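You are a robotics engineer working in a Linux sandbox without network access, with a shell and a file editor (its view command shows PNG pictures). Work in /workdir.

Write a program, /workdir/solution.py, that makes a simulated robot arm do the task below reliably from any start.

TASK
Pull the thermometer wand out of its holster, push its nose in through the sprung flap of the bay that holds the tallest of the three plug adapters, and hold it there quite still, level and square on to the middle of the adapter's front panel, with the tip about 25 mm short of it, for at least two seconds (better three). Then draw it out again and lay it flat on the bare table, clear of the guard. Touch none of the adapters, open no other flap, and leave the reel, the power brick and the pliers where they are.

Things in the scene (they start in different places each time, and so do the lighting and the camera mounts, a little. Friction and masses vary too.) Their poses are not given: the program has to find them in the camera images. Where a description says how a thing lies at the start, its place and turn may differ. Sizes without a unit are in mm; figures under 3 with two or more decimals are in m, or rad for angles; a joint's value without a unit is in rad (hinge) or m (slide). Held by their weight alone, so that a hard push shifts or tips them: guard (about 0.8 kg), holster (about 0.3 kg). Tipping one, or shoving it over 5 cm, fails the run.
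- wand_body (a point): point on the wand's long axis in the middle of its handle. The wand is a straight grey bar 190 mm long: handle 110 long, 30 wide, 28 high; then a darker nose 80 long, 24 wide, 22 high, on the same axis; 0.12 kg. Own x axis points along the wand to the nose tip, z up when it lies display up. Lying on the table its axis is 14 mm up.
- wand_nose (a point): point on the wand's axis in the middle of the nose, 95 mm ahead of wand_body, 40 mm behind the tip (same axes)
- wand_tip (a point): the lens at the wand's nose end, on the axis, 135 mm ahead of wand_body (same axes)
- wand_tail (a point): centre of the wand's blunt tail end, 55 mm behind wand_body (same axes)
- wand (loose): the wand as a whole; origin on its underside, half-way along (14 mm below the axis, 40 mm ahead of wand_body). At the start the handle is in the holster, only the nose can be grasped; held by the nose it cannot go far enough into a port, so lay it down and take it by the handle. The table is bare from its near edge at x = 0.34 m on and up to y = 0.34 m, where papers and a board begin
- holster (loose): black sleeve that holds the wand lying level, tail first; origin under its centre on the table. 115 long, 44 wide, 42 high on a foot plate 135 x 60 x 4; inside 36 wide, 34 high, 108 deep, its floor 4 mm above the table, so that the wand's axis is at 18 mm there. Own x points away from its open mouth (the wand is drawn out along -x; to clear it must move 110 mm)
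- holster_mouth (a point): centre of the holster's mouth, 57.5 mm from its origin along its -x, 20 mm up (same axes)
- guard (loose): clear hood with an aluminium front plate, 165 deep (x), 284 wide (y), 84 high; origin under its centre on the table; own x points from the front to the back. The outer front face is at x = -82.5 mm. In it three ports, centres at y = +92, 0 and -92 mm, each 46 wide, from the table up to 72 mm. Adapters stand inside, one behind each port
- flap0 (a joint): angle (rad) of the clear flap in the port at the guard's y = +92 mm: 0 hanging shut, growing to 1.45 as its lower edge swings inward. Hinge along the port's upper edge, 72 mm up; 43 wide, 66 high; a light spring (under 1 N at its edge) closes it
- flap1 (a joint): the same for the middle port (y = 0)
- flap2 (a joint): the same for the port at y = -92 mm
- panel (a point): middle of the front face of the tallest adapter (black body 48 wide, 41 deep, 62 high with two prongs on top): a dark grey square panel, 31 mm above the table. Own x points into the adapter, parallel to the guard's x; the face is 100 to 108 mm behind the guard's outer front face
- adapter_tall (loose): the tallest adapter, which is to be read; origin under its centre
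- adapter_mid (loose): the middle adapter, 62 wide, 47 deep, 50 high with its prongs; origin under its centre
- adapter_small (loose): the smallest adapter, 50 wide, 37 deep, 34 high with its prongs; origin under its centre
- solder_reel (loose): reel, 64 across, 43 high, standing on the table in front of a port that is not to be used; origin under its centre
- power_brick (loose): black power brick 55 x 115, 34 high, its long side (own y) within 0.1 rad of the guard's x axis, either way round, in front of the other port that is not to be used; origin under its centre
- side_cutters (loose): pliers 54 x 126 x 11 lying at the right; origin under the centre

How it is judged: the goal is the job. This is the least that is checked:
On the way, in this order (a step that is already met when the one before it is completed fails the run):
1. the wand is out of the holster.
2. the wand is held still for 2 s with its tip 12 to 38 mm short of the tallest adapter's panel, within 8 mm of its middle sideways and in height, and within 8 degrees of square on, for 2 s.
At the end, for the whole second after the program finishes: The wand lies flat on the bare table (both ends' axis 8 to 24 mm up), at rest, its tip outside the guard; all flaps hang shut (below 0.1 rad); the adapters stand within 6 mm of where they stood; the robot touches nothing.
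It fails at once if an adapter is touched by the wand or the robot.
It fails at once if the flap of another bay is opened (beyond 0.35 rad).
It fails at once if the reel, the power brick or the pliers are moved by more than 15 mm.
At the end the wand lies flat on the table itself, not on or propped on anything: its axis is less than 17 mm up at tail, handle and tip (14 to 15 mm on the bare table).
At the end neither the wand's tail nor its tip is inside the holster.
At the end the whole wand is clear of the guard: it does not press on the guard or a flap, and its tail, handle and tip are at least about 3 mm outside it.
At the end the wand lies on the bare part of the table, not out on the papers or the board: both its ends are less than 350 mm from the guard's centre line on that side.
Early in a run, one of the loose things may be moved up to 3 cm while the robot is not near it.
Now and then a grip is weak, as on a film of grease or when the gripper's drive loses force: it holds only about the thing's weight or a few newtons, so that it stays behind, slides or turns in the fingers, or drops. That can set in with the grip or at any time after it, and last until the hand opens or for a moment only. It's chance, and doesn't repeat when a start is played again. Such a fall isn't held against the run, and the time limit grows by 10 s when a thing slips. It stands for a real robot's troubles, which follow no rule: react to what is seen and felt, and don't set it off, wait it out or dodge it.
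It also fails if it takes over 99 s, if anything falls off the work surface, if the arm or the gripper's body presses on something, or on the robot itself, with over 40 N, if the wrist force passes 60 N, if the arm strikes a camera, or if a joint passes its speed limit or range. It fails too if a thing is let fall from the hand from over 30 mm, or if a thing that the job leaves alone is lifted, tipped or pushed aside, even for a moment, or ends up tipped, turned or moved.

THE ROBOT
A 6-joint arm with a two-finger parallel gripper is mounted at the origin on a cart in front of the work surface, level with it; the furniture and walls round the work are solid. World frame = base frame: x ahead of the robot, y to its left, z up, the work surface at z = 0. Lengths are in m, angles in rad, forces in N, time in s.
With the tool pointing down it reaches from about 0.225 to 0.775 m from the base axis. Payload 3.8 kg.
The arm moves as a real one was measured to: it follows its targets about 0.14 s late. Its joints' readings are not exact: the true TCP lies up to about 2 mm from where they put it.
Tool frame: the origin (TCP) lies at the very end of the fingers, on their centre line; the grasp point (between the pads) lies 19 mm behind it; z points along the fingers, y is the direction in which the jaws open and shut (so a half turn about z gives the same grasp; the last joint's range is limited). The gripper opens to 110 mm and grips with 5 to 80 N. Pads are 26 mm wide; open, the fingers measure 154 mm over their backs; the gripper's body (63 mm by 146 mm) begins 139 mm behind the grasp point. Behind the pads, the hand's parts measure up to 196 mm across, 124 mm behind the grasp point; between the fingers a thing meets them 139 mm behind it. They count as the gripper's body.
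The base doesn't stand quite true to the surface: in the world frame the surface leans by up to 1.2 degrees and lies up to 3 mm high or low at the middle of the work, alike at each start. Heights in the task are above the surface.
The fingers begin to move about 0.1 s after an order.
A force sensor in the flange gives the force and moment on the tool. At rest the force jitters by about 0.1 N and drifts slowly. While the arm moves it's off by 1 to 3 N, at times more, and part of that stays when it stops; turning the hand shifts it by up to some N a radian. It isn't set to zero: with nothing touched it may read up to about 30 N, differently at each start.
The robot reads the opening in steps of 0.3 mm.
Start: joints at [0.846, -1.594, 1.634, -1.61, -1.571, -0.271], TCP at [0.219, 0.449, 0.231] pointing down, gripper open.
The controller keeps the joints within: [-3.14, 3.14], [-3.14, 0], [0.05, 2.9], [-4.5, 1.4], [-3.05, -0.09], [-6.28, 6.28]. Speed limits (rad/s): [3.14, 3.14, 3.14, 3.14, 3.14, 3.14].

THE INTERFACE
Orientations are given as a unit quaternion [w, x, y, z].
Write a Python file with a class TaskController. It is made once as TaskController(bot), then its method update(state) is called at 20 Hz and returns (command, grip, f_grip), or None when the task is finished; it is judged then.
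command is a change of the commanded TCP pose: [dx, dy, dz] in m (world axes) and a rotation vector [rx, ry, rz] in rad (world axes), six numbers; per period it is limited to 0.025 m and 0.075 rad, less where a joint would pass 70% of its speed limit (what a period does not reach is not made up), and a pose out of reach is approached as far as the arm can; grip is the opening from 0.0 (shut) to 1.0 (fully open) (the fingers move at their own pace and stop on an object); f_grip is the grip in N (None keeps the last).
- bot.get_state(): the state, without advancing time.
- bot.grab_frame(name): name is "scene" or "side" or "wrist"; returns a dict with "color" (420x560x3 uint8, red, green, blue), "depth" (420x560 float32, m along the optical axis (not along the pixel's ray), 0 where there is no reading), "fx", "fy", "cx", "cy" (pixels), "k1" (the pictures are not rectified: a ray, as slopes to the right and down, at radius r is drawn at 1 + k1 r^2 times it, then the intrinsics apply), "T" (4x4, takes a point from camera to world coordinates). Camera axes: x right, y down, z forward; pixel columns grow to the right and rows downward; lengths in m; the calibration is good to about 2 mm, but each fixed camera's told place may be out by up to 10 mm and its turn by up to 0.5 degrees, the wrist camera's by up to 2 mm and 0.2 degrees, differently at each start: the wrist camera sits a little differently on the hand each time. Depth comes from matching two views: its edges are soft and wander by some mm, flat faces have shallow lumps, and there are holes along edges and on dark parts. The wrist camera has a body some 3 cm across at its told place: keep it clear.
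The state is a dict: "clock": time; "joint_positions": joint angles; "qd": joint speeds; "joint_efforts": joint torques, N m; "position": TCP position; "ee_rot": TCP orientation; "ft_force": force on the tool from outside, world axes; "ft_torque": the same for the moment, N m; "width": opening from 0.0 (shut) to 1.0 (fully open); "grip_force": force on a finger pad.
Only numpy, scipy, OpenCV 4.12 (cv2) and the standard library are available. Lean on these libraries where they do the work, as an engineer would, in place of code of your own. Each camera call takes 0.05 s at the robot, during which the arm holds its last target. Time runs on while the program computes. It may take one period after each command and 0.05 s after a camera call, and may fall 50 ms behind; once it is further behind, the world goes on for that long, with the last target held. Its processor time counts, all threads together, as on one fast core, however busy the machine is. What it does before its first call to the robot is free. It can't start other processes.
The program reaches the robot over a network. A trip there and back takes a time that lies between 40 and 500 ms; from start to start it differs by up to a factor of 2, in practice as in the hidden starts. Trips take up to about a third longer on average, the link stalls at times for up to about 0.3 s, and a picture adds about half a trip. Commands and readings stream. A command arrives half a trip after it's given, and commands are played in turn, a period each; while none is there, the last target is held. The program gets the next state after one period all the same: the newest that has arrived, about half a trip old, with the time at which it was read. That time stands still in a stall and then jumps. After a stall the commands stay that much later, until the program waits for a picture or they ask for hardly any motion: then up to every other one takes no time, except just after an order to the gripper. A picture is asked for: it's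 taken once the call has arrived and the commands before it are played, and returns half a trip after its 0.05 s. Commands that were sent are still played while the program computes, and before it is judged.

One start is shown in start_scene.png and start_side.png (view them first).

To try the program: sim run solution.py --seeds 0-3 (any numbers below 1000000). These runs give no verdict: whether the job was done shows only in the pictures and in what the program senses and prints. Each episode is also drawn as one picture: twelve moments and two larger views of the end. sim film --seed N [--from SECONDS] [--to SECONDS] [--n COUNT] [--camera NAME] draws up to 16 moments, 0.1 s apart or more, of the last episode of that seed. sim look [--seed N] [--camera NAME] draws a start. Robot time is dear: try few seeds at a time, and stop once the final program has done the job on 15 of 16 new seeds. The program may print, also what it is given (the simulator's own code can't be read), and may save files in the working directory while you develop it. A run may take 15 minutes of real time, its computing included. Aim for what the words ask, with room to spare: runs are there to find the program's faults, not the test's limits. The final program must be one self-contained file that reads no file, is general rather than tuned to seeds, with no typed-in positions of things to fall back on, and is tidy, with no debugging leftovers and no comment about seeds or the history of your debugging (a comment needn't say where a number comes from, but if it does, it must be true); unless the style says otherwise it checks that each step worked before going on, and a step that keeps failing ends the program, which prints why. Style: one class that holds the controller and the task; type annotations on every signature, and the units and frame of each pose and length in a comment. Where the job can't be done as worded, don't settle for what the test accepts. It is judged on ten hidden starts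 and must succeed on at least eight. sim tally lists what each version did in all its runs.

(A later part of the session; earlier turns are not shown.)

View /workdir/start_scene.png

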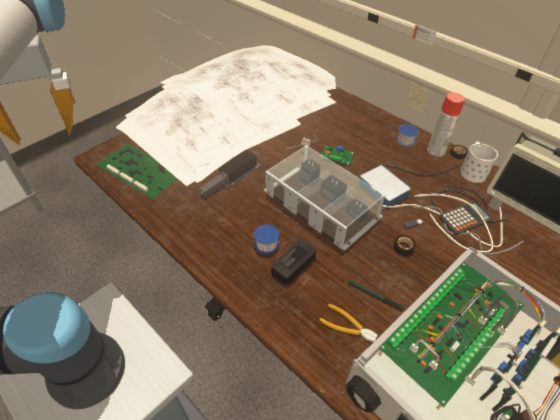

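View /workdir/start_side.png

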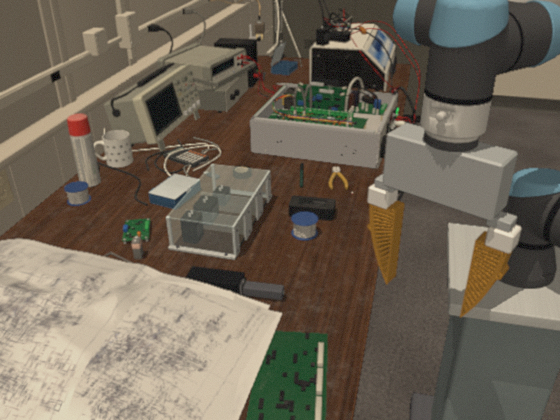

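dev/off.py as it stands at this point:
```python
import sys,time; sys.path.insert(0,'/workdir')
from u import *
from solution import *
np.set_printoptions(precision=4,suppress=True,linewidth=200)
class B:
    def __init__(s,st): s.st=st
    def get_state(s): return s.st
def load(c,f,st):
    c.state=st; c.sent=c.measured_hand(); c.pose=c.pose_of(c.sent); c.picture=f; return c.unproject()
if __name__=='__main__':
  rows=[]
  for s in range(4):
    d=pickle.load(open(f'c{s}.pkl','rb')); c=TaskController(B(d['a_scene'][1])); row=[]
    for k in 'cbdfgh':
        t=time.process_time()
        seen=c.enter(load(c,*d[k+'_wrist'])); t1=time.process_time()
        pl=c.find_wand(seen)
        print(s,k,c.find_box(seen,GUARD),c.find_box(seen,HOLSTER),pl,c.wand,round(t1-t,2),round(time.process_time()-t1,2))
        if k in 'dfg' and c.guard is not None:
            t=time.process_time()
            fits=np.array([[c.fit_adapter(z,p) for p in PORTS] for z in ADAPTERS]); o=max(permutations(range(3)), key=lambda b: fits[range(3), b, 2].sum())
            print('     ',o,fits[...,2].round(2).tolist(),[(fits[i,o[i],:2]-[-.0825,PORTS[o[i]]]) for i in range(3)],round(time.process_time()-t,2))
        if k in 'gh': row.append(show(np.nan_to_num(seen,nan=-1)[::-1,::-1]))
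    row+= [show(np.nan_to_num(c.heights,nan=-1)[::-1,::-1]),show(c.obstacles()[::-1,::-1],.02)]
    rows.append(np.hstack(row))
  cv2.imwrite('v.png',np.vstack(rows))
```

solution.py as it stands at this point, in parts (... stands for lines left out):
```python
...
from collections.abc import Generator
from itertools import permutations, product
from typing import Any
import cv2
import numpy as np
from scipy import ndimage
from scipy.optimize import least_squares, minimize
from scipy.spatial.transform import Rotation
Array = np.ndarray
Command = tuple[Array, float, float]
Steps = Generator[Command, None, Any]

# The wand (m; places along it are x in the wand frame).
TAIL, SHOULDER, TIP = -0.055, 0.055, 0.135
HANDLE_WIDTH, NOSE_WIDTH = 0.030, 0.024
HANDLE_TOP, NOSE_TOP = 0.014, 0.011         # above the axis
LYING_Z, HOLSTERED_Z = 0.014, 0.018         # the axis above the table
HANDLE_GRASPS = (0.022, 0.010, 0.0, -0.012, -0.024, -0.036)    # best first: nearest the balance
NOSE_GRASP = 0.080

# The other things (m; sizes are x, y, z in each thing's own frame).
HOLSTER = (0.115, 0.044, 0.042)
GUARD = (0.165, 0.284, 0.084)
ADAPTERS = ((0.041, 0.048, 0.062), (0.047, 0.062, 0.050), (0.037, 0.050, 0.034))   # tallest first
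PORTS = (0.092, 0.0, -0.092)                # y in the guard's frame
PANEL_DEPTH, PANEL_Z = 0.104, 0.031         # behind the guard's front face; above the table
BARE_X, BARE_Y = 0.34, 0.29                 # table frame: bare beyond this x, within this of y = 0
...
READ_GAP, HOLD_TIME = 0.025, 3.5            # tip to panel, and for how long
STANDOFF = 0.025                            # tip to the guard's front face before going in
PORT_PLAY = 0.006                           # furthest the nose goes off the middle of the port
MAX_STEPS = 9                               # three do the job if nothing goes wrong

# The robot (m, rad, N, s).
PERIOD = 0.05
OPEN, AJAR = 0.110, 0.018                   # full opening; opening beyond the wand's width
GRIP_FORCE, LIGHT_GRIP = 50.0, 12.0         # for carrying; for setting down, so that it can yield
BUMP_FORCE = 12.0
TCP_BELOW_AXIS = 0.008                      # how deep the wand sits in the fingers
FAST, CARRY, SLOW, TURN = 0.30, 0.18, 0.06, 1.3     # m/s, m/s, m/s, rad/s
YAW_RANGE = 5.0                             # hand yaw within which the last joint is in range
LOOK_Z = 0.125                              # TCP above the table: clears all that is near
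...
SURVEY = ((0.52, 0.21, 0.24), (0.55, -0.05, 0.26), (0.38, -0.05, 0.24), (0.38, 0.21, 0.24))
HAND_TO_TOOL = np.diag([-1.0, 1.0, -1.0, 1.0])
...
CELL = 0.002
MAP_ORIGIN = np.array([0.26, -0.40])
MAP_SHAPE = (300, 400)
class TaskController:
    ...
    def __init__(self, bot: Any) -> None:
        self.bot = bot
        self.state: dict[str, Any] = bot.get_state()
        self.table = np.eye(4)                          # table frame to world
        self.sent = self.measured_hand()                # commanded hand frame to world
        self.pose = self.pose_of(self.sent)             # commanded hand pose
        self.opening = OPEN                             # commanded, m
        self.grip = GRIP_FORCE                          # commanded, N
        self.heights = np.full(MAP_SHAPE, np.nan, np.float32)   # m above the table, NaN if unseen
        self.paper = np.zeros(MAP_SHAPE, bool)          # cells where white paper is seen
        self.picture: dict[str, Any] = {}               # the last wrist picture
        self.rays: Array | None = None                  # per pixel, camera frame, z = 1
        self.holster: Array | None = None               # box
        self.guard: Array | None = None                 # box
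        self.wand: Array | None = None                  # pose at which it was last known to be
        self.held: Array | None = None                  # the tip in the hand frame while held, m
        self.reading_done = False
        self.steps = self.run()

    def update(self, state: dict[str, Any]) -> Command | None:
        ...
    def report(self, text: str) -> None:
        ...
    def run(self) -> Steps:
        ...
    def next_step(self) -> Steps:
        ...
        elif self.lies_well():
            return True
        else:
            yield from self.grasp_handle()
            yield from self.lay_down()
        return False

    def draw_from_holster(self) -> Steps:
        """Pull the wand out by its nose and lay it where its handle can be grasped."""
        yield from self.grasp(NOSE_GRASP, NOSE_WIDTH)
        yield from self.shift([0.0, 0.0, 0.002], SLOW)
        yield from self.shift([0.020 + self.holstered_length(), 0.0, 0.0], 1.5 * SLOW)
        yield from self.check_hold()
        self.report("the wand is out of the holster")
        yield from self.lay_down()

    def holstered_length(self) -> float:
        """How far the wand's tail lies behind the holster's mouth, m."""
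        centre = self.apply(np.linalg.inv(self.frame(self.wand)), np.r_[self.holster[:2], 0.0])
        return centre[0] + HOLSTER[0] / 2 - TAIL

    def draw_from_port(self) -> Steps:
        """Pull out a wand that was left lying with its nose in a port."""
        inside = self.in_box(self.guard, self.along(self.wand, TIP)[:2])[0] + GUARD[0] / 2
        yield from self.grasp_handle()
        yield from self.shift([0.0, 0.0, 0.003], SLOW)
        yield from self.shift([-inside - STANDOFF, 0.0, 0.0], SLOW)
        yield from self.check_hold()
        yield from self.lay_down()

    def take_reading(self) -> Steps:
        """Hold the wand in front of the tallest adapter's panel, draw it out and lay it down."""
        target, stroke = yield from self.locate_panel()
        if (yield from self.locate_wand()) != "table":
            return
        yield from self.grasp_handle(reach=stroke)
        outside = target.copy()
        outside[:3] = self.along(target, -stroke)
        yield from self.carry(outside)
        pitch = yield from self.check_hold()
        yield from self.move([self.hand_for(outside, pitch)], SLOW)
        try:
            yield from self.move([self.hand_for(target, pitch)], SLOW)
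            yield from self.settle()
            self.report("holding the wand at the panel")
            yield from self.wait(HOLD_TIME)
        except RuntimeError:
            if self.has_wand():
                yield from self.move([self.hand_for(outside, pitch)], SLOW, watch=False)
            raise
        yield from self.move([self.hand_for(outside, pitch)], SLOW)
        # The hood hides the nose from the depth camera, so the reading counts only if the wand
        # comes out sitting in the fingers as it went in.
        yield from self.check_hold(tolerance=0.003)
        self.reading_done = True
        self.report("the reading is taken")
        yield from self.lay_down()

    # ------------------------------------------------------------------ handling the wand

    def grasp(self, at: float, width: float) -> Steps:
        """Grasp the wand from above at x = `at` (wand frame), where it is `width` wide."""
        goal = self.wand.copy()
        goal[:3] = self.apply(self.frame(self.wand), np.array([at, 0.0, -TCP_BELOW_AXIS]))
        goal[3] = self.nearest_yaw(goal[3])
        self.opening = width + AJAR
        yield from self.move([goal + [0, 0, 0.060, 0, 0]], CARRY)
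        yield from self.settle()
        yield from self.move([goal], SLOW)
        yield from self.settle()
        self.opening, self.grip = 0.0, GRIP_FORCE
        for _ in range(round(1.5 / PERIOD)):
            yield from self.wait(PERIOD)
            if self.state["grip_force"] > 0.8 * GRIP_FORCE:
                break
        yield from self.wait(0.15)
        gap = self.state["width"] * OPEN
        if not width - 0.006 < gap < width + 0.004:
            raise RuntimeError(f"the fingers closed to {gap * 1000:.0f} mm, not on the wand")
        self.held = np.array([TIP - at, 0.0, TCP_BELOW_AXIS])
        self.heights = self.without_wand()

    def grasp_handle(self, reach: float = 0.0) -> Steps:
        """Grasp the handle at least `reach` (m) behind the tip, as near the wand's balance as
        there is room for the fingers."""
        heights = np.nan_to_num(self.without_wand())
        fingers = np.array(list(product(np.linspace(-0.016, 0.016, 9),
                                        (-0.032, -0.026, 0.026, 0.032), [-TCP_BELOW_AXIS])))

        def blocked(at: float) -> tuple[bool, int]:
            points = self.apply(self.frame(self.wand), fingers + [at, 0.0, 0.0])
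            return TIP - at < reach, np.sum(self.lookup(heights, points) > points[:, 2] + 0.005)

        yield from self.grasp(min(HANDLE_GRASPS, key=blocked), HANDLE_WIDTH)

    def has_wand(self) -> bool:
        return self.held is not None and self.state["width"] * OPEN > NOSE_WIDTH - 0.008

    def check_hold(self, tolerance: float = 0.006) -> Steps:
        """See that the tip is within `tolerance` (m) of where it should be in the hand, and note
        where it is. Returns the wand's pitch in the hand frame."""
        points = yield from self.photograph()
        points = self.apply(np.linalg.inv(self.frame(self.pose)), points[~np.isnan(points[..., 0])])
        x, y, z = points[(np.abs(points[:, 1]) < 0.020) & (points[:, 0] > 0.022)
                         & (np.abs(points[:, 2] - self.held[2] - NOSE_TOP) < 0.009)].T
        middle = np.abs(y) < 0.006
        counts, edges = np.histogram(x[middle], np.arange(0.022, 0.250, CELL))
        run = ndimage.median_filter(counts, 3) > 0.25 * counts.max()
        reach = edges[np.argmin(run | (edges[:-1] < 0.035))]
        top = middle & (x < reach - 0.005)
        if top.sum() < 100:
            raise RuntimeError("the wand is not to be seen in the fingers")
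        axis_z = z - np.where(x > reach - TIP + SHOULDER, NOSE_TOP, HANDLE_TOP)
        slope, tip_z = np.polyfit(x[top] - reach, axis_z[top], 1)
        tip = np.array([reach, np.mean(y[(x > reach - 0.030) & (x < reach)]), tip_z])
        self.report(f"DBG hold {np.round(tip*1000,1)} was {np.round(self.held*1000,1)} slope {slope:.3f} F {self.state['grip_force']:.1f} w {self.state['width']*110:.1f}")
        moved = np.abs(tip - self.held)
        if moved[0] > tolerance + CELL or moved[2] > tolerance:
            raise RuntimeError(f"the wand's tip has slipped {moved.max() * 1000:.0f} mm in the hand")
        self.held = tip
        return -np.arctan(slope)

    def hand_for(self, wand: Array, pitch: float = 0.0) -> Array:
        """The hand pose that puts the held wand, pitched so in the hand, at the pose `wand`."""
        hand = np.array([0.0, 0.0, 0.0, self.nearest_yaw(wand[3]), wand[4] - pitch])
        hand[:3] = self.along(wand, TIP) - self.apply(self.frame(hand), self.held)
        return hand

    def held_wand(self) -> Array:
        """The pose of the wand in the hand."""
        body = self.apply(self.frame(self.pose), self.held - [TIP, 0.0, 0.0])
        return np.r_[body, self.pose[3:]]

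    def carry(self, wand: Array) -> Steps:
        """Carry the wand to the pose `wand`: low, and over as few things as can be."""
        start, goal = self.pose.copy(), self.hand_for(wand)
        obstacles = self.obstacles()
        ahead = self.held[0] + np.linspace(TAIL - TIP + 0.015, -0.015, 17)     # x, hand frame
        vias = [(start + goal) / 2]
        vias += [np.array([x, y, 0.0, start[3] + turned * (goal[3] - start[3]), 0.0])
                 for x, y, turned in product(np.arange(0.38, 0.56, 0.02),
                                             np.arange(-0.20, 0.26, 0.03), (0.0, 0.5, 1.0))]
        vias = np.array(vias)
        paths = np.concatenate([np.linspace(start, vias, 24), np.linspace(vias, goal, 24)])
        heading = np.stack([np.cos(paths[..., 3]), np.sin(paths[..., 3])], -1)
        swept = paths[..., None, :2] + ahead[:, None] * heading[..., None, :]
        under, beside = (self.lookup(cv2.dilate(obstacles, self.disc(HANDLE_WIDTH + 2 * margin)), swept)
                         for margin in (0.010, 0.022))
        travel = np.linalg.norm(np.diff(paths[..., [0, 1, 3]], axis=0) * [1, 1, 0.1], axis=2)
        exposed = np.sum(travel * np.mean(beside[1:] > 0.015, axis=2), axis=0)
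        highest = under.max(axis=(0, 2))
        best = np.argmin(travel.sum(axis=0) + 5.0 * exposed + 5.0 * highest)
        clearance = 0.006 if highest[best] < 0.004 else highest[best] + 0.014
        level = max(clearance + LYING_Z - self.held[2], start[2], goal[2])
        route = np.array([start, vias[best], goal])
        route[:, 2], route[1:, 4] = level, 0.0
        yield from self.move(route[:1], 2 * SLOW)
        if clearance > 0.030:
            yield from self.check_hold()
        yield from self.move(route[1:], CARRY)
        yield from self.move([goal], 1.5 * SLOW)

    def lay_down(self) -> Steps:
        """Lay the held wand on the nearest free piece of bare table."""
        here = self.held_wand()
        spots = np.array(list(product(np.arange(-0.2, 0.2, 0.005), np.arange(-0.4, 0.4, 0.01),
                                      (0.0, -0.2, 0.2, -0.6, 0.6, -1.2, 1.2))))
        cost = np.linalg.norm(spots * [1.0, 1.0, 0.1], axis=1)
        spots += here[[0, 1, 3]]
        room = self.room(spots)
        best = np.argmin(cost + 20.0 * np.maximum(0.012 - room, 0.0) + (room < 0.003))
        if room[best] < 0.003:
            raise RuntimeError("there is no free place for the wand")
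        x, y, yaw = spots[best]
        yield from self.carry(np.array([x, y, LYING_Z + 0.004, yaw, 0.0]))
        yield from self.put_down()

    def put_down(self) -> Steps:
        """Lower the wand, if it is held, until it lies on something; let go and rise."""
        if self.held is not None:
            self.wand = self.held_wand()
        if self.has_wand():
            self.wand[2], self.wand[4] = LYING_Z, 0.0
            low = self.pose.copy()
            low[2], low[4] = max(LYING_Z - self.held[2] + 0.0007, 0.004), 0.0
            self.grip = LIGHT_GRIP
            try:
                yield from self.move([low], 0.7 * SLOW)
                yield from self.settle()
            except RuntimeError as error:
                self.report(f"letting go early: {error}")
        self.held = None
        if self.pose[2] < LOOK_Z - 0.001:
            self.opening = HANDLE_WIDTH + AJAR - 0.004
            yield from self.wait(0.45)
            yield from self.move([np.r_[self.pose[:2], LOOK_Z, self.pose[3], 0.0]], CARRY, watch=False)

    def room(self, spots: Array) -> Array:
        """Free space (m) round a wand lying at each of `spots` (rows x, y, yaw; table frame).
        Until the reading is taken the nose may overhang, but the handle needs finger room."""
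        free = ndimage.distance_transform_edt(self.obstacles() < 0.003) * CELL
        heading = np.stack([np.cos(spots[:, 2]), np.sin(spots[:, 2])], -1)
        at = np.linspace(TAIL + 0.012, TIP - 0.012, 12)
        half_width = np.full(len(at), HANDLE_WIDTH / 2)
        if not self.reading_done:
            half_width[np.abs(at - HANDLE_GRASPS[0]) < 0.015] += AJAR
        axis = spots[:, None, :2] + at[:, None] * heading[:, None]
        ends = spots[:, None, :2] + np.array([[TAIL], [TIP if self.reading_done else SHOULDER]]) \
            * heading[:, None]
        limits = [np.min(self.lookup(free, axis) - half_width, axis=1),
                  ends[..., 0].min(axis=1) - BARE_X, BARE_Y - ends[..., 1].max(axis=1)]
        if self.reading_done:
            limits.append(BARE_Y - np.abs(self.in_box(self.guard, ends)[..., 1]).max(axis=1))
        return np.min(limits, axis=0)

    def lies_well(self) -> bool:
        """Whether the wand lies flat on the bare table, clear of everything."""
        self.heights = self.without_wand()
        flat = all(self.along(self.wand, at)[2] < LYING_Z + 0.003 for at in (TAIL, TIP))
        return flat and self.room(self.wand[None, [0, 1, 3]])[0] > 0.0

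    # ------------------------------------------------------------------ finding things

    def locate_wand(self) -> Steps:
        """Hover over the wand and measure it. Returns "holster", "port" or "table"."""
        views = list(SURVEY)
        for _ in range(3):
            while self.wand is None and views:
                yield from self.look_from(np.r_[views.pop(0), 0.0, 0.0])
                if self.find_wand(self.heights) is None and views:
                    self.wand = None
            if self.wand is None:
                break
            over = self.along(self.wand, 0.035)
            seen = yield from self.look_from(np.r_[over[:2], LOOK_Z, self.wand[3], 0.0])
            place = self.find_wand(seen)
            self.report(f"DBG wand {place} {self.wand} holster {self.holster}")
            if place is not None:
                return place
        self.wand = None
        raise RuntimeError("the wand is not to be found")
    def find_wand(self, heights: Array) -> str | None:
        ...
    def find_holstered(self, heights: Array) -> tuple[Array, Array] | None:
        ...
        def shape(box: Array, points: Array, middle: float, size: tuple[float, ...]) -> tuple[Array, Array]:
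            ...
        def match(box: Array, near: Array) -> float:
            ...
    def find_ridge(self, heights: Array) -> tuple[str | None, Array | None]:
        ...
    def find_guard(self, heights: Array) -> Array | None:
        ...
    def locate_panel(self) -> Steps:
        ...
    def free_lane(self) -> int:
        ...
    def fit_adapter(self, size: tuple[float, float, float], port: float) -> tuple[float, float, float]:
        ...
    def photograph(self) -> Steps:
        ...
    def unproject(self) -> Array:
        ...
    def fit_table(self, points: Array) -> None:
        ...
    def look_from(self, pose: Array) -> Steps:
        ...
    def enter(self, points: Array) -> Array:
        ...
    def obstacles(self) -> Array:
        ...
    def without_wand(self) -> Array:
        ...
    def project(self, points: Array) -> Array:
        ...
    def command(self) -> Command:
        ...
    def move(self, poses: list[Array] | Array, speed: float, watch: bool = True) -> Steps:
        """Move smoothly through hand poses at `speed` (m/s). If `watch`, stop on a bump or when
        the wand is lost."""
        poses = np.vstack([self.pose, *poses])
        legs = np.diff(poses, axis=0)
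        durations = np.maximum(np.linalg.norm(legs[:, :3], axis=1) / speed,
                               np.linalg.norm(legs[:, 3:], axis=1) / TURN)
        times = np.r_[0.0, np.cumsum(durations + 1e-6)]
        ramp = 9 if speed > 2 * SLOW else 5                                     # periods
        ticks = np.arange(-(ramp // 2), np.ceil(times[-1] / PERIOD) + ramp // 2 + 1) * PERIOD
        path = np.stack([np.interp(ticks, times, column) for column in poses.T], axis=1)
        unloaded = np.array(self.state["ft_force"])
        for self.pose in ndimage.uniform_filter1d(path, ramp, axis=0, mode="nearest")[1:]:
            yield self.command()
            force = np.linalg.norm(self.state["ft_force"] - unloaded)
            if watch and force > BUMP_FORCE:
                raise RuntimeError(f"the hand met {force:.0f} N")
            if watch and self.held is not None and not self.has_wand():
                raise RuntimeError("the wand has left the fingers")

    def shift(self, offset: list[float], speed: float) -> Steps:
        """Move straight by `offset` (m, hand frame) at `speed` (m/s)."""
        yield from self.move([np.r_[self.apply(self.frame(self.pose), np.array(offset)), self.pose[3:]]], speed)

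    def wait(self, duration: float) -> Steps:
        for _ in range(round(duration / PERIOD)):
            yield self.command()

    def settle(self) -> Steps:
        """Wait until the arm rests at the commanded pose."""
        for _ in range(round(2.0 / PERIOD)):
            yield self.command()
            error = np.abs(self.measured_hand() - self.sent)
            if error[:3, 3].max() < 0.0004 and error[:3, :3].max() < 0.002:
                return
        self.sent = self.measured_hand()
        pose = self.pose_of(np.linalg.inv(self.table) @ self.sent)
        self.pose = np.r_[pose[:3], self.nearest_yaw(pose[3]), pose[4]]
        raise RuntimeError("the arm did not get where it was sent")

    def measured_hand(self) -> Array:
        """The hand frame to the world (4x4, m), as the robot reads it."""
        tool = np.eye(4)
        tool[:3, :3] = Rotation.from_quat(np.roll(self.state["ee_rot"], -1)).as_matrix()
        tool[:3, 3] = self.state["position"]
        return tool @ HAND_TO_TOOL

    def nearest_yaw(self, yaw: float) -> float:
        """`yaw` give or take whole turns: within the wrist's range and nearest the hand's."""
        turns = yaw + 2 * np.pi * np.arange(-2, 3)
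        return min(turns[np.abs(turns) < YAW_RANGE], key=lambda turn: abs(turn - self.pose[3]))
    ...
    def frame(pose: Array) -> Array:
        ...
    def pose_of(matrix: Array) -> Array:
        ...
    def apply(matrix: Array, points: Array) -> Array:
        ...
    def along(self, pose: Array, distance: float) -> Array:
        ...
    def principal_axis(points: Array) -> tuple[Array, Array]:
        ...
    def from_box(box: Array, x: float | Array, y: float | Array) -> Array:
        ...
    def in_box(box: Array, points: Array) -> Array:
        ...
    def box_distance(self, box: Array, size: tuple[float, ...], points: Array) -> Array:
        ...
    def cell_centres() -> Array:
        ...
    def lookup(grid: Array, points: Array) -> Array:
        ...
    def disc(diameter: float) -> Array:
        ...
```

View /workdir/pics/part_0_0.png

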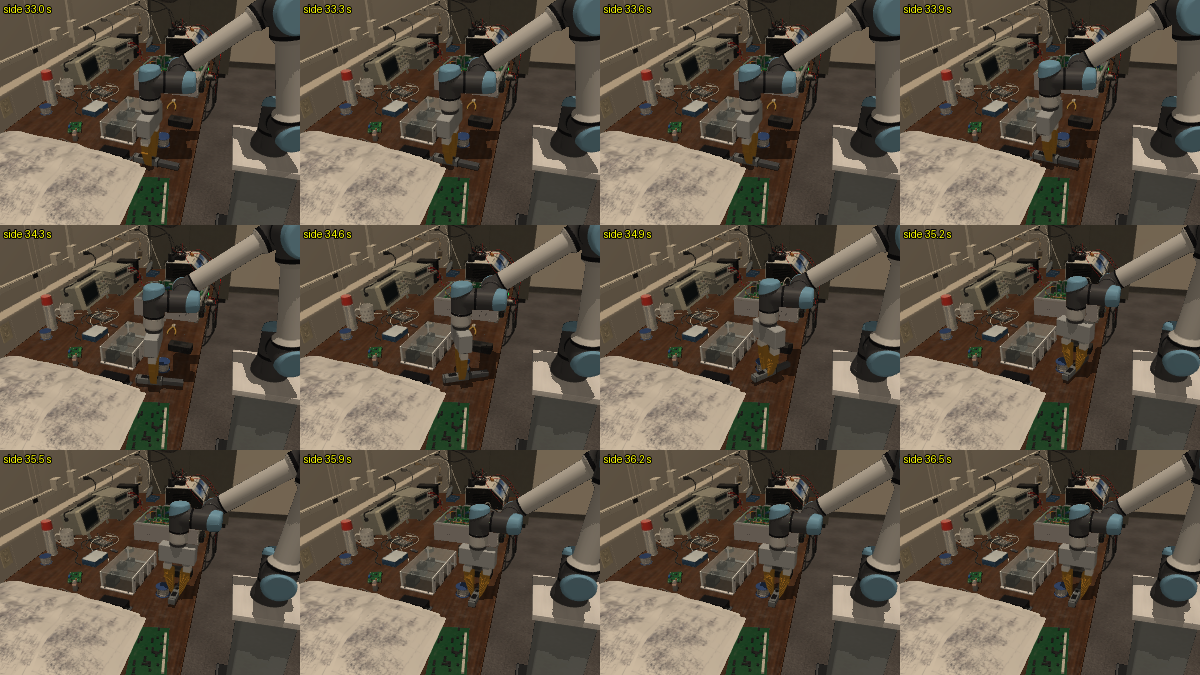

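```bash
cd /workdir; python3 - <<'E'
s=open('solution.py').read()
def rep(a,b):
    global s
    assert s.count(a)==1,(s.count(a),a)
    s=s.replace(a,b)
def span(a,b,new):
    global s
    i=s.index(a); j=s.index(b,i); s=s[:i]+new+s[j:]
span("    def draw_from_holster","    # ------------------------------------------------------------------ finding things",'''    def draw_from_holster(self) -> Steps:
        """Pull the wand out by its nose and lay it where its handle can be grasped."""
        inside = self.in_box(self.holster, self.along(self.wand, TAIL)[:2])[0] + HOLSTER[0] / 2
        yield from self.grasp(NOSE_GRASP, NOSE_WIDTH, AJAR[0])
        yield from self.shift([0.0, 0.0, 0.002], SLOW)
        yield from self.shift([inside + 0.020, 0.0, 0.0], 1.5 * SLOW)
        yield from self.check_hold()
        self.report("the wand is out of the holster")
        yield from self.lay_down()

    def draw_from_port(self) -> Steps:
        """Pull out a wand that was left lying with its nose in a port."""
        inside = self.in_box(self.guard, self.along(self.wand, TIP)[:2])[0] + GUARD[0] / 2
        yield from self.grasp_handle(reach=inside + STANDOFF)
        yield from self.shift([0.0, 0.0, 0.003], SLOW)
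        yield from self.shift([-inside - STANDOFF, 0.0, 0.0], SLOW)
        yield from self.check_hold()
        yield from self.lay_down()

    def take_reading(self) -> Steps:
        """Hold the wand in front of the tallest adapter's panel, draw it out and lay it down."""
        target, stroke = yield from self.locate_panel()
        if (yield from self.locate_wand()) != "table":
            return
        yield from self.grasp_handle(reach=stroke)
        outside = np.r_[self.along(target, -stroke), target[3:]]
        yield from self.carry(outside)
        yield from self.check_hold()
        self.check_grip()
        way_in, way_out = self.hand_for(target), self.hand_for(outside)
        yield from self.move([way_out], SLOW)
        try:
            yield from self.move([way_in], SLOW)
            yield from self.check_hold(tip_hidden=True)
            self.report("holding the wand at the panel")
            yield from self.wait(HOLD_TIME)
            yield from self.check_hold(tip_hidden=True)
        except RuntimeError:
            if self.has_wand():
                yield from self.move([way_out], SLOW, watch=False)
            raise
        self.reading_done = True
        self.report("the reading is taken")
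        yield from self.move([way_out], SLOW)
        yield from self.check_hold()
        yield from self.lay_down()

    # ------------------------------------------------------------------ handling the wand

    def grasp(self, at: float, width: float, ajar: float) -> Steps:
        """Grasp the wand from above at x = `at` (m, wand frame), where it is `width` wide, coming
        down with the fingers `ajar` wider than that (m)."""
        held = np.array([-at, 0.0, TCP_BELOW_AXIS, 0.0, 0.0])
        goal = np.r_[self.apply(self.frame(self.wand), -held[:3]), self.nearest_yaw(self.wand[3]), self.wand[4]]
        self.opening = width + ajar
        yield from self.move([goal + [0.0, 0.0, 0.060, 0.0, 0.0]], CARRY)
        yield from self.settle()
        unloaded = self.force()
        yield from self.move([goal], SLOW)
        yield from self.settle()
        if self.force()[2] - unloaded[2] > BUMP_FORCE / 2:      # a finger rests on something
            self.report(f"DBG finger rests {self.force()-unloaded}")
            held[2] -= 0.003
            yield from self.shift([0.0, 0.0, 0.003], SLOW)
        self.opening, self.grip = 0.0, GRIP_FORCE
        for _ in range(round(1.0 / PERIOD)):
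            yield self.command()
            if self.state["grip_force"] > 0.8 * GRIP_FORCE:
                break
        yield from self.wait(0.15)
        gap = self.state["width"] * OPEN
        if not width - 0.007 < gap < width + 0.004:
            raise RuntimeError(f"the fingers closed to {gap * 1000:.0f} mm, not on the wand")
        self.held = held
        self.heights = self.without_wand()

    def grasp_handle(self, reach: float = 0.0) -> Steps:
        """Grasp the handle at least `reach` (m) behind the tip, as near the wand's balance as
        there is room for the fingers."""
        heights = np.nan_to_num(self.without_wand())

        def drawbacks(choice: tuple[float, float]) -> tuple[bool, int]:
            at, ajar = choice
            x, out, side = np.meshgrid(np.linspace(-0.016, 0.016, 9), np.arange(0.0, 0.025, CELL), (-1, 1))
            back = np.stack([at + x, side * ((HANDLE_WIDTH + ajar) / 2 + out),
                             np.interp(out, *FINGER_BACK) - TCP_BELOW_AXIS], axis=-1)
            back = self.apply(self.frame(self.wand), back)
            return TIP - at < reach, np.sum(self.lookup(heights, back) > back[..., 2])

        at, ajar = min(product(HANDLE_GRASPS, AJAR), key=drawbacks)
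        self.report(f"DBG grasp {at} {ajar} {drawbacks((at,ajar))}")
        yield from self.grasp(at, HANDLE_WIDTH, ajar)

    def has_wand(self) -> bool:
        return self.held is not None and self.state["width"] * OPEN > NOSE_WIDTH - 0.008

    def check_grip(self) -> None:
        if self.state["grip_force"] < 0.6 * GRIP_FORCE:
            raise RuntimeError(f"the grip has weakened to {self.state['grip_force']:.0f} N")

    def check_hold(self, tip_hidden: bool = False) -> Steps:
        """Measure how the wand sits in the hand and see that it has not slipped. The hood hides
        the nose from the depth camera, so in a port the handle alone is used."""
        points = yield from self.photograph()
        points = self.apply(np.linalg.inv(self.frame(self.pose)), points[~np.isnan(points[..., 0])])
        x, y, z = points[np.abs(points[:, 1]) < 0.020].T
        z = z - np.where(x - self.held[0] > SHOULDER, NOSE_TOP, HANDLE_TOP)     # axis under each point
        middle = np.abs(y) < 0.006
        line = np.array([0.0, self.held[2]])
        for extent, band in ((0.030, 0.012), (0.060, 0.004), (0.200, 0.003)):   # grow out from the TCP
            top = middle & (np.abs(x) < extent) & (np.abs(z - np.polyval(line, x)) < band)
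            if top.sum() < 100:
                raise RuntimeError("the wand is not to be seen in the fingers")
            line = np.polyfit(x[top], z[top], 1)
        way = -1.0 if tip_hidden else 1.0
        run = np.r_[np.sort(way * x[top & (way * x > -0.030)]), np.inf]
        end = way * run[max(np.argmax(np.diff(run) > 0.012) - 5, 0)]
        body = end - (TAIL if tip_hidden else TIP)
        nose = (x > end - 0.030) & (x < end) & (np.abs(z - np.polyval(line, x)) < 0.005)
        side = np.mean(y[nose]) if nose.any() and not tip_hidden else self.held[1]
        before = self.along(self.held, TIP)
        self.held = np.array([body, side, np.polyval(line, body), 0.0, -np.arctan(line[0])])
        moved = np.abs(self.along(self.held, TIP) - before)
        self.report(f"DBG hold {np.round(self.held*1000,1)} moved {np.round(moved*1000,1)} F {self.state['grip_force']:.1f} w {self.state['width']*110:.1f}")
        if moved[0] > 0.007 or moved[2] > (0.003 if tip_hidden else 0.006):
            raise RuntimeError(f"the wand's tip has slipped {moved.max() * 1000:.0f} mm in the hand")

    def hand_for(self, wand: Array) -> Array:
        """The hand pose that puts the held wand at the pose `wand`."""
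        hand = self.pose_of(self.frame(wand) @ np.linalg.inv(self.frame(self.held)))
        hand[3] = self.nearest_yaw(hand[3])
        return hand

    def held_wand(self) -> Array:
        """The pose of the wand that is held."""
        return self.pose_of(self.frame(self.pose) @ self.frame(self.held))

    def carry(self, wand: Array) -> Steps:
        """Carry the wand to the pose `wand`: low, and over as few things as can be."""
        start, goal = self.pose.copy(), self.hand_for(wand)
        # Try ways of two straight legs, turning in the first leg, in both or in the second.
        vias = np.array([(start + goal) / 2] + [
            [x, y, 0.0, start[3] + turned * (goal[3] - start[3]), 0.0] for x, y, turned in
            product(np.arange(BARE_X + 0.04, 0.56, 0.02), np.arange(-0.20, 0.26, 0.03), (0.0, 0.5, 1.0))])
        paths = np.concatenate([np.linspace(start, vias, 24), np.linspace(vias, goal, 24)])
        heading = np.stack([np.cos(paths[..., 3]), np.sin(paths[..., 3])], axis=-1)
        ahead = self.held[0] + np.linspace(TAIL + 0.015, TIP - 0.015, 17)       # x, hand frame
        swept = paths[..., None, :2] + ahead[:, None] * heading[..., None, :]
        obstacles = self.obstacles()
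        under, beside = (self.lookup(cv2.dilate(obstacles, self.disc(HANDLE_WIDTH + 2 * margin)), swept)
                         for margin in (0.010, 0.022))
        travel = np.linalg.norm(np.diff(paths[..., [0, 1, 3]], axis=0) * [1.0, 1.0, 0.1], axis=2)
        exposed = np.sum(travel * np.mean(beside[1:] > 0.015, axis=2), axis=0)
        highest = under.max(axis=(0, 2))
        best = np.argmin(travel.sum(axis=0) + 5.0 * exposed + 5.0 * highest)
        clearance = 0.006 if highest[best] < 0.004 else highest[best] + 0.014
        route = np.array([start, vias[best], goal])
        route[:, 2] = max(clearance + LYING_Z - self.held[2], start[2], goal[2])
        route[1:, 4] = goal[4]
        if highest[best] > 0.015:
            self.check_grip()
        yield from self.move(route[:1], 2 * SLOW)
        if highest[best] > 0.015:
            yield from self.check_hold()
        yield from self.move(route[1:], CARRY)
        yield from self.move([goal], 1.5 * SLOW)

    def lay_down(self) -> Steps:
        """Lay the held wand on the nearest free piece of bare table."""
        spots = np.array(list(product(np.arange(-0.2, 0.2, 0.005), np.arange(-0.4, 0.4, 0.01),
                                      (0.0, -0.2, 0.2, -0.6, 0.6, -1.2, 1.2))))
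        cost = np.linalg.norm(spots * [1.0, 1.0, 0.1], axis=1)
        spots += self.held_wand()[[0, 1, 3]]
        # The fingers need room to let go, and to come back for the handle.
        room = self.room(spots, [-self.held[0]] + ([] if self.reading_done else [HANDLE_GRASPS[0]]))
        best = np.argmin(cost + 10.0 * np.maximum(0.010 - room, 0.0) + (room < 0.003))
        if room[best] < 0.003:
            raise RuntimeError("there is no free place for the wand")
        x, y, yaw = spots[best]
        yield from self.carry(np.array([x, y, LYING_Z + 0.004, yaw, 0.0]))
        yield from self.put_down()

    def put_down(self) -> Steps:
        """Lower the wand, if it is held, until it lies on something; let go and rise."""
        if self.has_wand():
            axis_z = self.along(self.held, -self.held[0])[2]    # the axis above the TCP
            low = np.r_[self.pose[:2], max(LYING_Z - axis_z + 0.0007, 0.005), self.pose[3], 0.0]
            self.grip = LIGHT_GRIP
            try:
                yield from self.move([low], 0.7 * SLOW)
                yield from self.settle()
            except RuntimeError as error:
                self.report(f"letting go early: {error}")
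        if self.held is not None:
            self.wand, self.held = np.r_[self.held_wand()[:4], 0.0], None
        if self.pose[2] < LOOK_Z - 0.005:
            self.opening = HANDLE_WIDTH + AJAR[1]
            yield from self.wait(0.45)
            yield from self.move([np.r_[self.pose[:2], LOOK_Z, self.pose[3], 0.0]], CARRY, watch=False)

    def room(self, spots: Array, grasps: list[float]) -> Array:
        """Free space (m) round a wand lying at each of `spots` (boxes about wand_body), and round
        fingers at `grasps` (m, x in the wand frame). Until the end the nose may overhang."""
        obstacles = self.obstacles()
        heading = np.stack([np.cos(spots[:, 2]), np.sin(spots[:, 2])], axis=-1)

        def points(places: Array | list[float]) -> Array:
            return spots[:, None, :2] + np.array(places)[:, None] * heading[:, None]

        def free(height: float, places: Array | list[float]) -> Array:
            distances = ndimage.distance_transform_edt(obstacles < height) * CELL
            return np.min(self.lookup(distances, points(places)), axis=1, initial=np.inf)

        ends = points([TAIL, TIP if self.reading_done else SHOULDER])
        limits = [free(0.003, np.linspace(TAIL + 0.012, TIP - 0.012, 12)) - HANDLE_WIDTH / 2,
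                  free(0.005, grasps) - HANDLE_WIDTH / 2 - 0.014,
                  free(0.030, grasps) - HANDLE_WIDTH / 2 - 0.026,
                  ends[..., 0].min(axis=1) - BARE_X, BARE_Y - ends[..., 1].max(axis=1)]
        if self.reading_done:
            limits.append(BARE_Y - np.abs(self.in_box(self.guard, ends)[..., 1]).max(axis=1))
        return np.min(limits, axis=0)

    def lies_well(self) -> bool:
        """Whether the wand lies flat on the bare table, clear of everything."""
        self.heights = self.without_wand()
        flat = all(self.along(self.wand, at)[2] < LYING_Z + 0.003 for at in (TAIL, TIP))
        return flat and self.room(self.wand[None, [0, 1, 3]], [])[0] > 0.0

''')
rep("OPEN, AJAR = 0.110, 0.018                   # full opening; opening beyond the wand's width",
"OPEN = 0.110                                # the full opening\nAJAR = (0.018, 0.010)                       # opening beyond the wand's width: usual, in tight places\nFINGER_BACK = ((0.0, 0.008, 0.024), (0.0, 0.0, 0.032))  # a finger's back: out from its pad, up from the TCP")
rep("HANDLE_GRASPS = (0.022, 0.010, 0.0, -0.012, -0.024, -0.036)    # best first: nearest the balance","HANDLE_GRASPS = (0.018, 0.006, -0.006, -0.018, -0.030, -0.040)  # best first: nearest the balance")
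rep("# the tip in the hand frame while held, m","# its pose in the hand frame while it is held")
rep("        unloaded = np.array(self.state[\"ft_force\"])\n","        unloaded = self.force()\n")
rep('''            force = np.linalg.norm(self.state["ft_force"] - unloaded)
''','''            unloaded += 0.03 * (self.force() - unloaded)        # follows the sensor's drift
            force = np.linalg.norm(self.force() - unloaded)
''')
span("    def settle(","    def measured_hand",'''    def settle(self) -> Steps:
        """Wait until the arm rests at the commanded pose, or next to it if it leans on something."""
        start = self.state["clock"]
        while (waited := self.state["clock"] - start) < 2.5:
            yield self.command()
            error = np.abs(self.measured_hand() - self.sent)
            if max(error[:3, 3].max(), 0.2 * error[:3, :3].max()) < (0.0004 if waited < 1.0 else 0.003):
                return
        self.sent = self.measured_hand()
        pose = self.pose_of(np.linalg.inv(self.table) @ self.sent)
        self.pose = np.r_[pose[:3], self.nearest_yaw(pose[3]), pose[4]]
        raise RuntimeError("the arm did not get where it was sent")

    def force(self) -> Array:
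        """The force reading (N) in the hand frame, in which its offset changes least."""
        return self.measured_hand()[:3, :3].T @ self.state["ft_force"]

''')
open('solution.py','w').write(s)
E
cd dev; cat > h.py <<'E'
from off import *
for id in ('3436','3890','3196','294'):
  log,pics=pickle.load(open(f'log_{id}.pkl','rb')); c=TaskController(B(pics[0][1]))
  for f,st,pose,held in pics:
    if held is None: continue
    for hid in (False,True):
      if hid and held[0]<.08: continue
      pts=load(c,f,st); c.held=np.array([-.022 if held[0]>.08 else -.08,0,.008,0,0])
      def ph():
        return pts
        yield
      c.photograph=ph
      try: next(c.check_hold(hid),None)
      except RuntimeError as e: print('   ',e)
E
python3 h.py
python3 - <<'E'
from off import *
log,_=pickle.load(open('log_3890.pkl','rb'))
for r in log[:130:8]:
    Rm=R.from_euler('Z',r[4]).as_matrix(); print(r[0].round(1),r[4].round(2),r[6:9].round(1),(Rm.T@r[6:9]).round(1))
E
```

```text
 11.1 s  DBG hold [-80.5   0.4   7.6   0.   -3.3] moved [0.5 0.4 0.1] F 50.0 w 21.4
 29.5 s  DBG hold [-22.9  -0.2   7.7   0.   -2.3] moved [0.9 0.2 0. ] F 50.0 w 26.7
 29.5 s  DBG hold [-19.3   0.    7.7   0.   -2.3] moved [2.7 0.  0. ] F 50.0 w 26.7
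 34.2 s  DBG hold [-22.8  -0.1   7.4   0.    4. ] moved [0.8 0.1 1.1] F 50.0 w 26.7
 34.2 s  DBG hold [-18.8   0.    7.4   0.    4. ] moved [3.2 0.  1.2] F 50.0 w 26.7
 46.4 s  DBG hold [-23.4  -0.6   7.7   0.    3.7] moved [1.4 0.6 0.8] F 50.0 w 26.7
 46.4 s  DBG hold [-18.    0.    7.7   0.    3.7] moved [4.  0.  0.8] F 50.0 w 26.7
 54.9 s  DBG hold [-25.2  -0.4  10.3   0.  171. ] moved [ 5.1  0.4 20.7] F 20.4 w 27.8
    the wand's tip has slipped 21 mm in the hand
 54.9 s  DBG hold [-18.8   0.    9.2   0.  171. ] moved [ 1.3  0.  21.8] F 20.4 w 27.8
    the wand's tip has slipped 22 mm in the hand
 70.9 s  DBG hold [-22.9  -0.1   7.8   0.    4. ] moved [0.9 0.1 0.7] F 50.0 w 26.7
 70.9 s  DBG hold [-19.2   0.    7.8   0.    4. ] moved [2.8 0.  0.7] F 50.0 w 26.7
 79.5 s  DBG hold [-23.5  -0.1   7.8   0.    3.7] moved [1.5 0.1 0.7] F 50.0 w 26.7
 79.5 s  DBG hold [-19.4   0.    7.8   0.    3.7] moved [2.6 0.  0.7] F 50.0 w 26.7
 11.1 s  DBG hold [-78.6  -0.5   3.7   0.  -31.6] moved [1.3 0.5 0. ] F 11.0 w 22.8
 12.2 s  DBG hold [-80.   -0.6  -0.7   0.  -80.1] moved [0.5 0.6 2.1] F 50.0 w 20.0
 10.8 s  DBG hold [-79.9   1.5   7.6   0.   -3.5] moved [0.1 1.5 0.1] F 49.7 w 21.7
 11.9 s  DBG hold [-80.2   1.5   7.7   0.   -3.1] moved [0.2 1.5 0.2] F 49.7 w 21.7
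 29.6 s  DBG hold [-23.9   0.7   7.9   0.   -2.2] moved [1.9 0.7 0.2] F 50.0 w 27.5
 29.6 s  DBG hold [-19.3   0.    7.9   0.   -2.2] moved [2.7 0.  0.2] F 50.0 w 27.5
 33.5 s  DBG hold [-23.9   0.8   7.8   0.    8.4] moved [1.9 0.8 1.3] F 50.0 w 27.5
 33.5 s  DBG hold [-17.9   0.    7.7   0.    8.4] moved [4.1 0.  1.4] F 50.0 w 27.5
 41.9 s  DBG hold [-24.2   0.8   8.    0.    8.4] moved [2.2 0.8 1.1] F 50.0 w 27.5
 41.9 s  DBG hold [-19.4   0.    8.    0.    8.4] moved [2.6 0.  1.2] F 50.0 w 27.5
 10.7 s  DBG hold [-79.9  -0.3   8.    0.   -1.3] moved [0.1 0.3 0.2] F 50.0 w 21.7
 19.2 s  DBG hold [-80.8  -0.6   8.1   0.   -1.1] moved [0.8 0.6 0.3] F 50.0 w 21.7
 39.7 s  DBG hold [-22.7  -0.6   8.1   0.    4.8] moved [0.7 0.6 0.6] F 50.0 w 27.5
 39.7 s  DBG hold [-18.8   0.    8.    0.    4.8] moved [3.2 0.  0.6] F 50.0 w 27.5
 48.0 s  DBG hold [-22.9  -0.5   8.    0.    4.6] moved [0.9 0.5 0.6] F 50.0 w 27.5
 48.0 s  DBG hold [-19.    0.    8.    0.    4.6] moved [3.  0.  0.6] F 50.0 w 27.5
0.0 1.12 [  3.9   7.1 -11.9] [  8.1  -0.4 -11.9]
0.3 0.94 [  2.5   8.4 -11.9] [  8.2   2.9 -11.9]
0.8 0.59 [  4.7   5.9 -11.3] [  7.2   2.2 -11.3]
1.2 0.25 [  9.3   4.4 -12.1] [ 10.1   2.1 -12.1]
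1.6 0.01 [ 10.9   1.9 -12. ] [ 10.9   1.8 -12. ]
1.9 -0.0 [ 11.4   0.9 -12.4] [ 11.4   0.9 -12.4]
2.6 0.2 [ 10.9   0.8 -12. ] [ 10.8  -1.4 -12. ]
3.0 0.71 [  9.2   3.  -11. ] [  8.9  -3.8 -11. ]
3.4 1.23 [  4.8   6.4 -11.6] [  7.7  -2.4 -11.6]
3.8 1.75 [  1.2   7.  -11.7] [  6.7  -2.5 -11.7]
4.2 2.27 [ -3.3   4.5 -11.4] [  5.5  -0.4 -11.4]
4.6 2.79 [ -6.4   1.  -11.8] [  6.4   1.2 -11.8]
5.0 3.04 [ -7.3  -2.6 -12. ] [  7.    3.4 -12. ]
5.4 3.04 [ -7.4  -3.6 -11.7] [  7.    4.4 -11.7]
6.2 3.04 [ -6.9  -3.2 -11.2] [  6.5   3.9 -11.2]
6.6 3.04 [ -8.3  -4.2 -12.5] [  7.8   5.1 -12.5]
7.0 3.04 [ -7.4  -3.1 -12. ] [  7.    3.8 -12. ]
```

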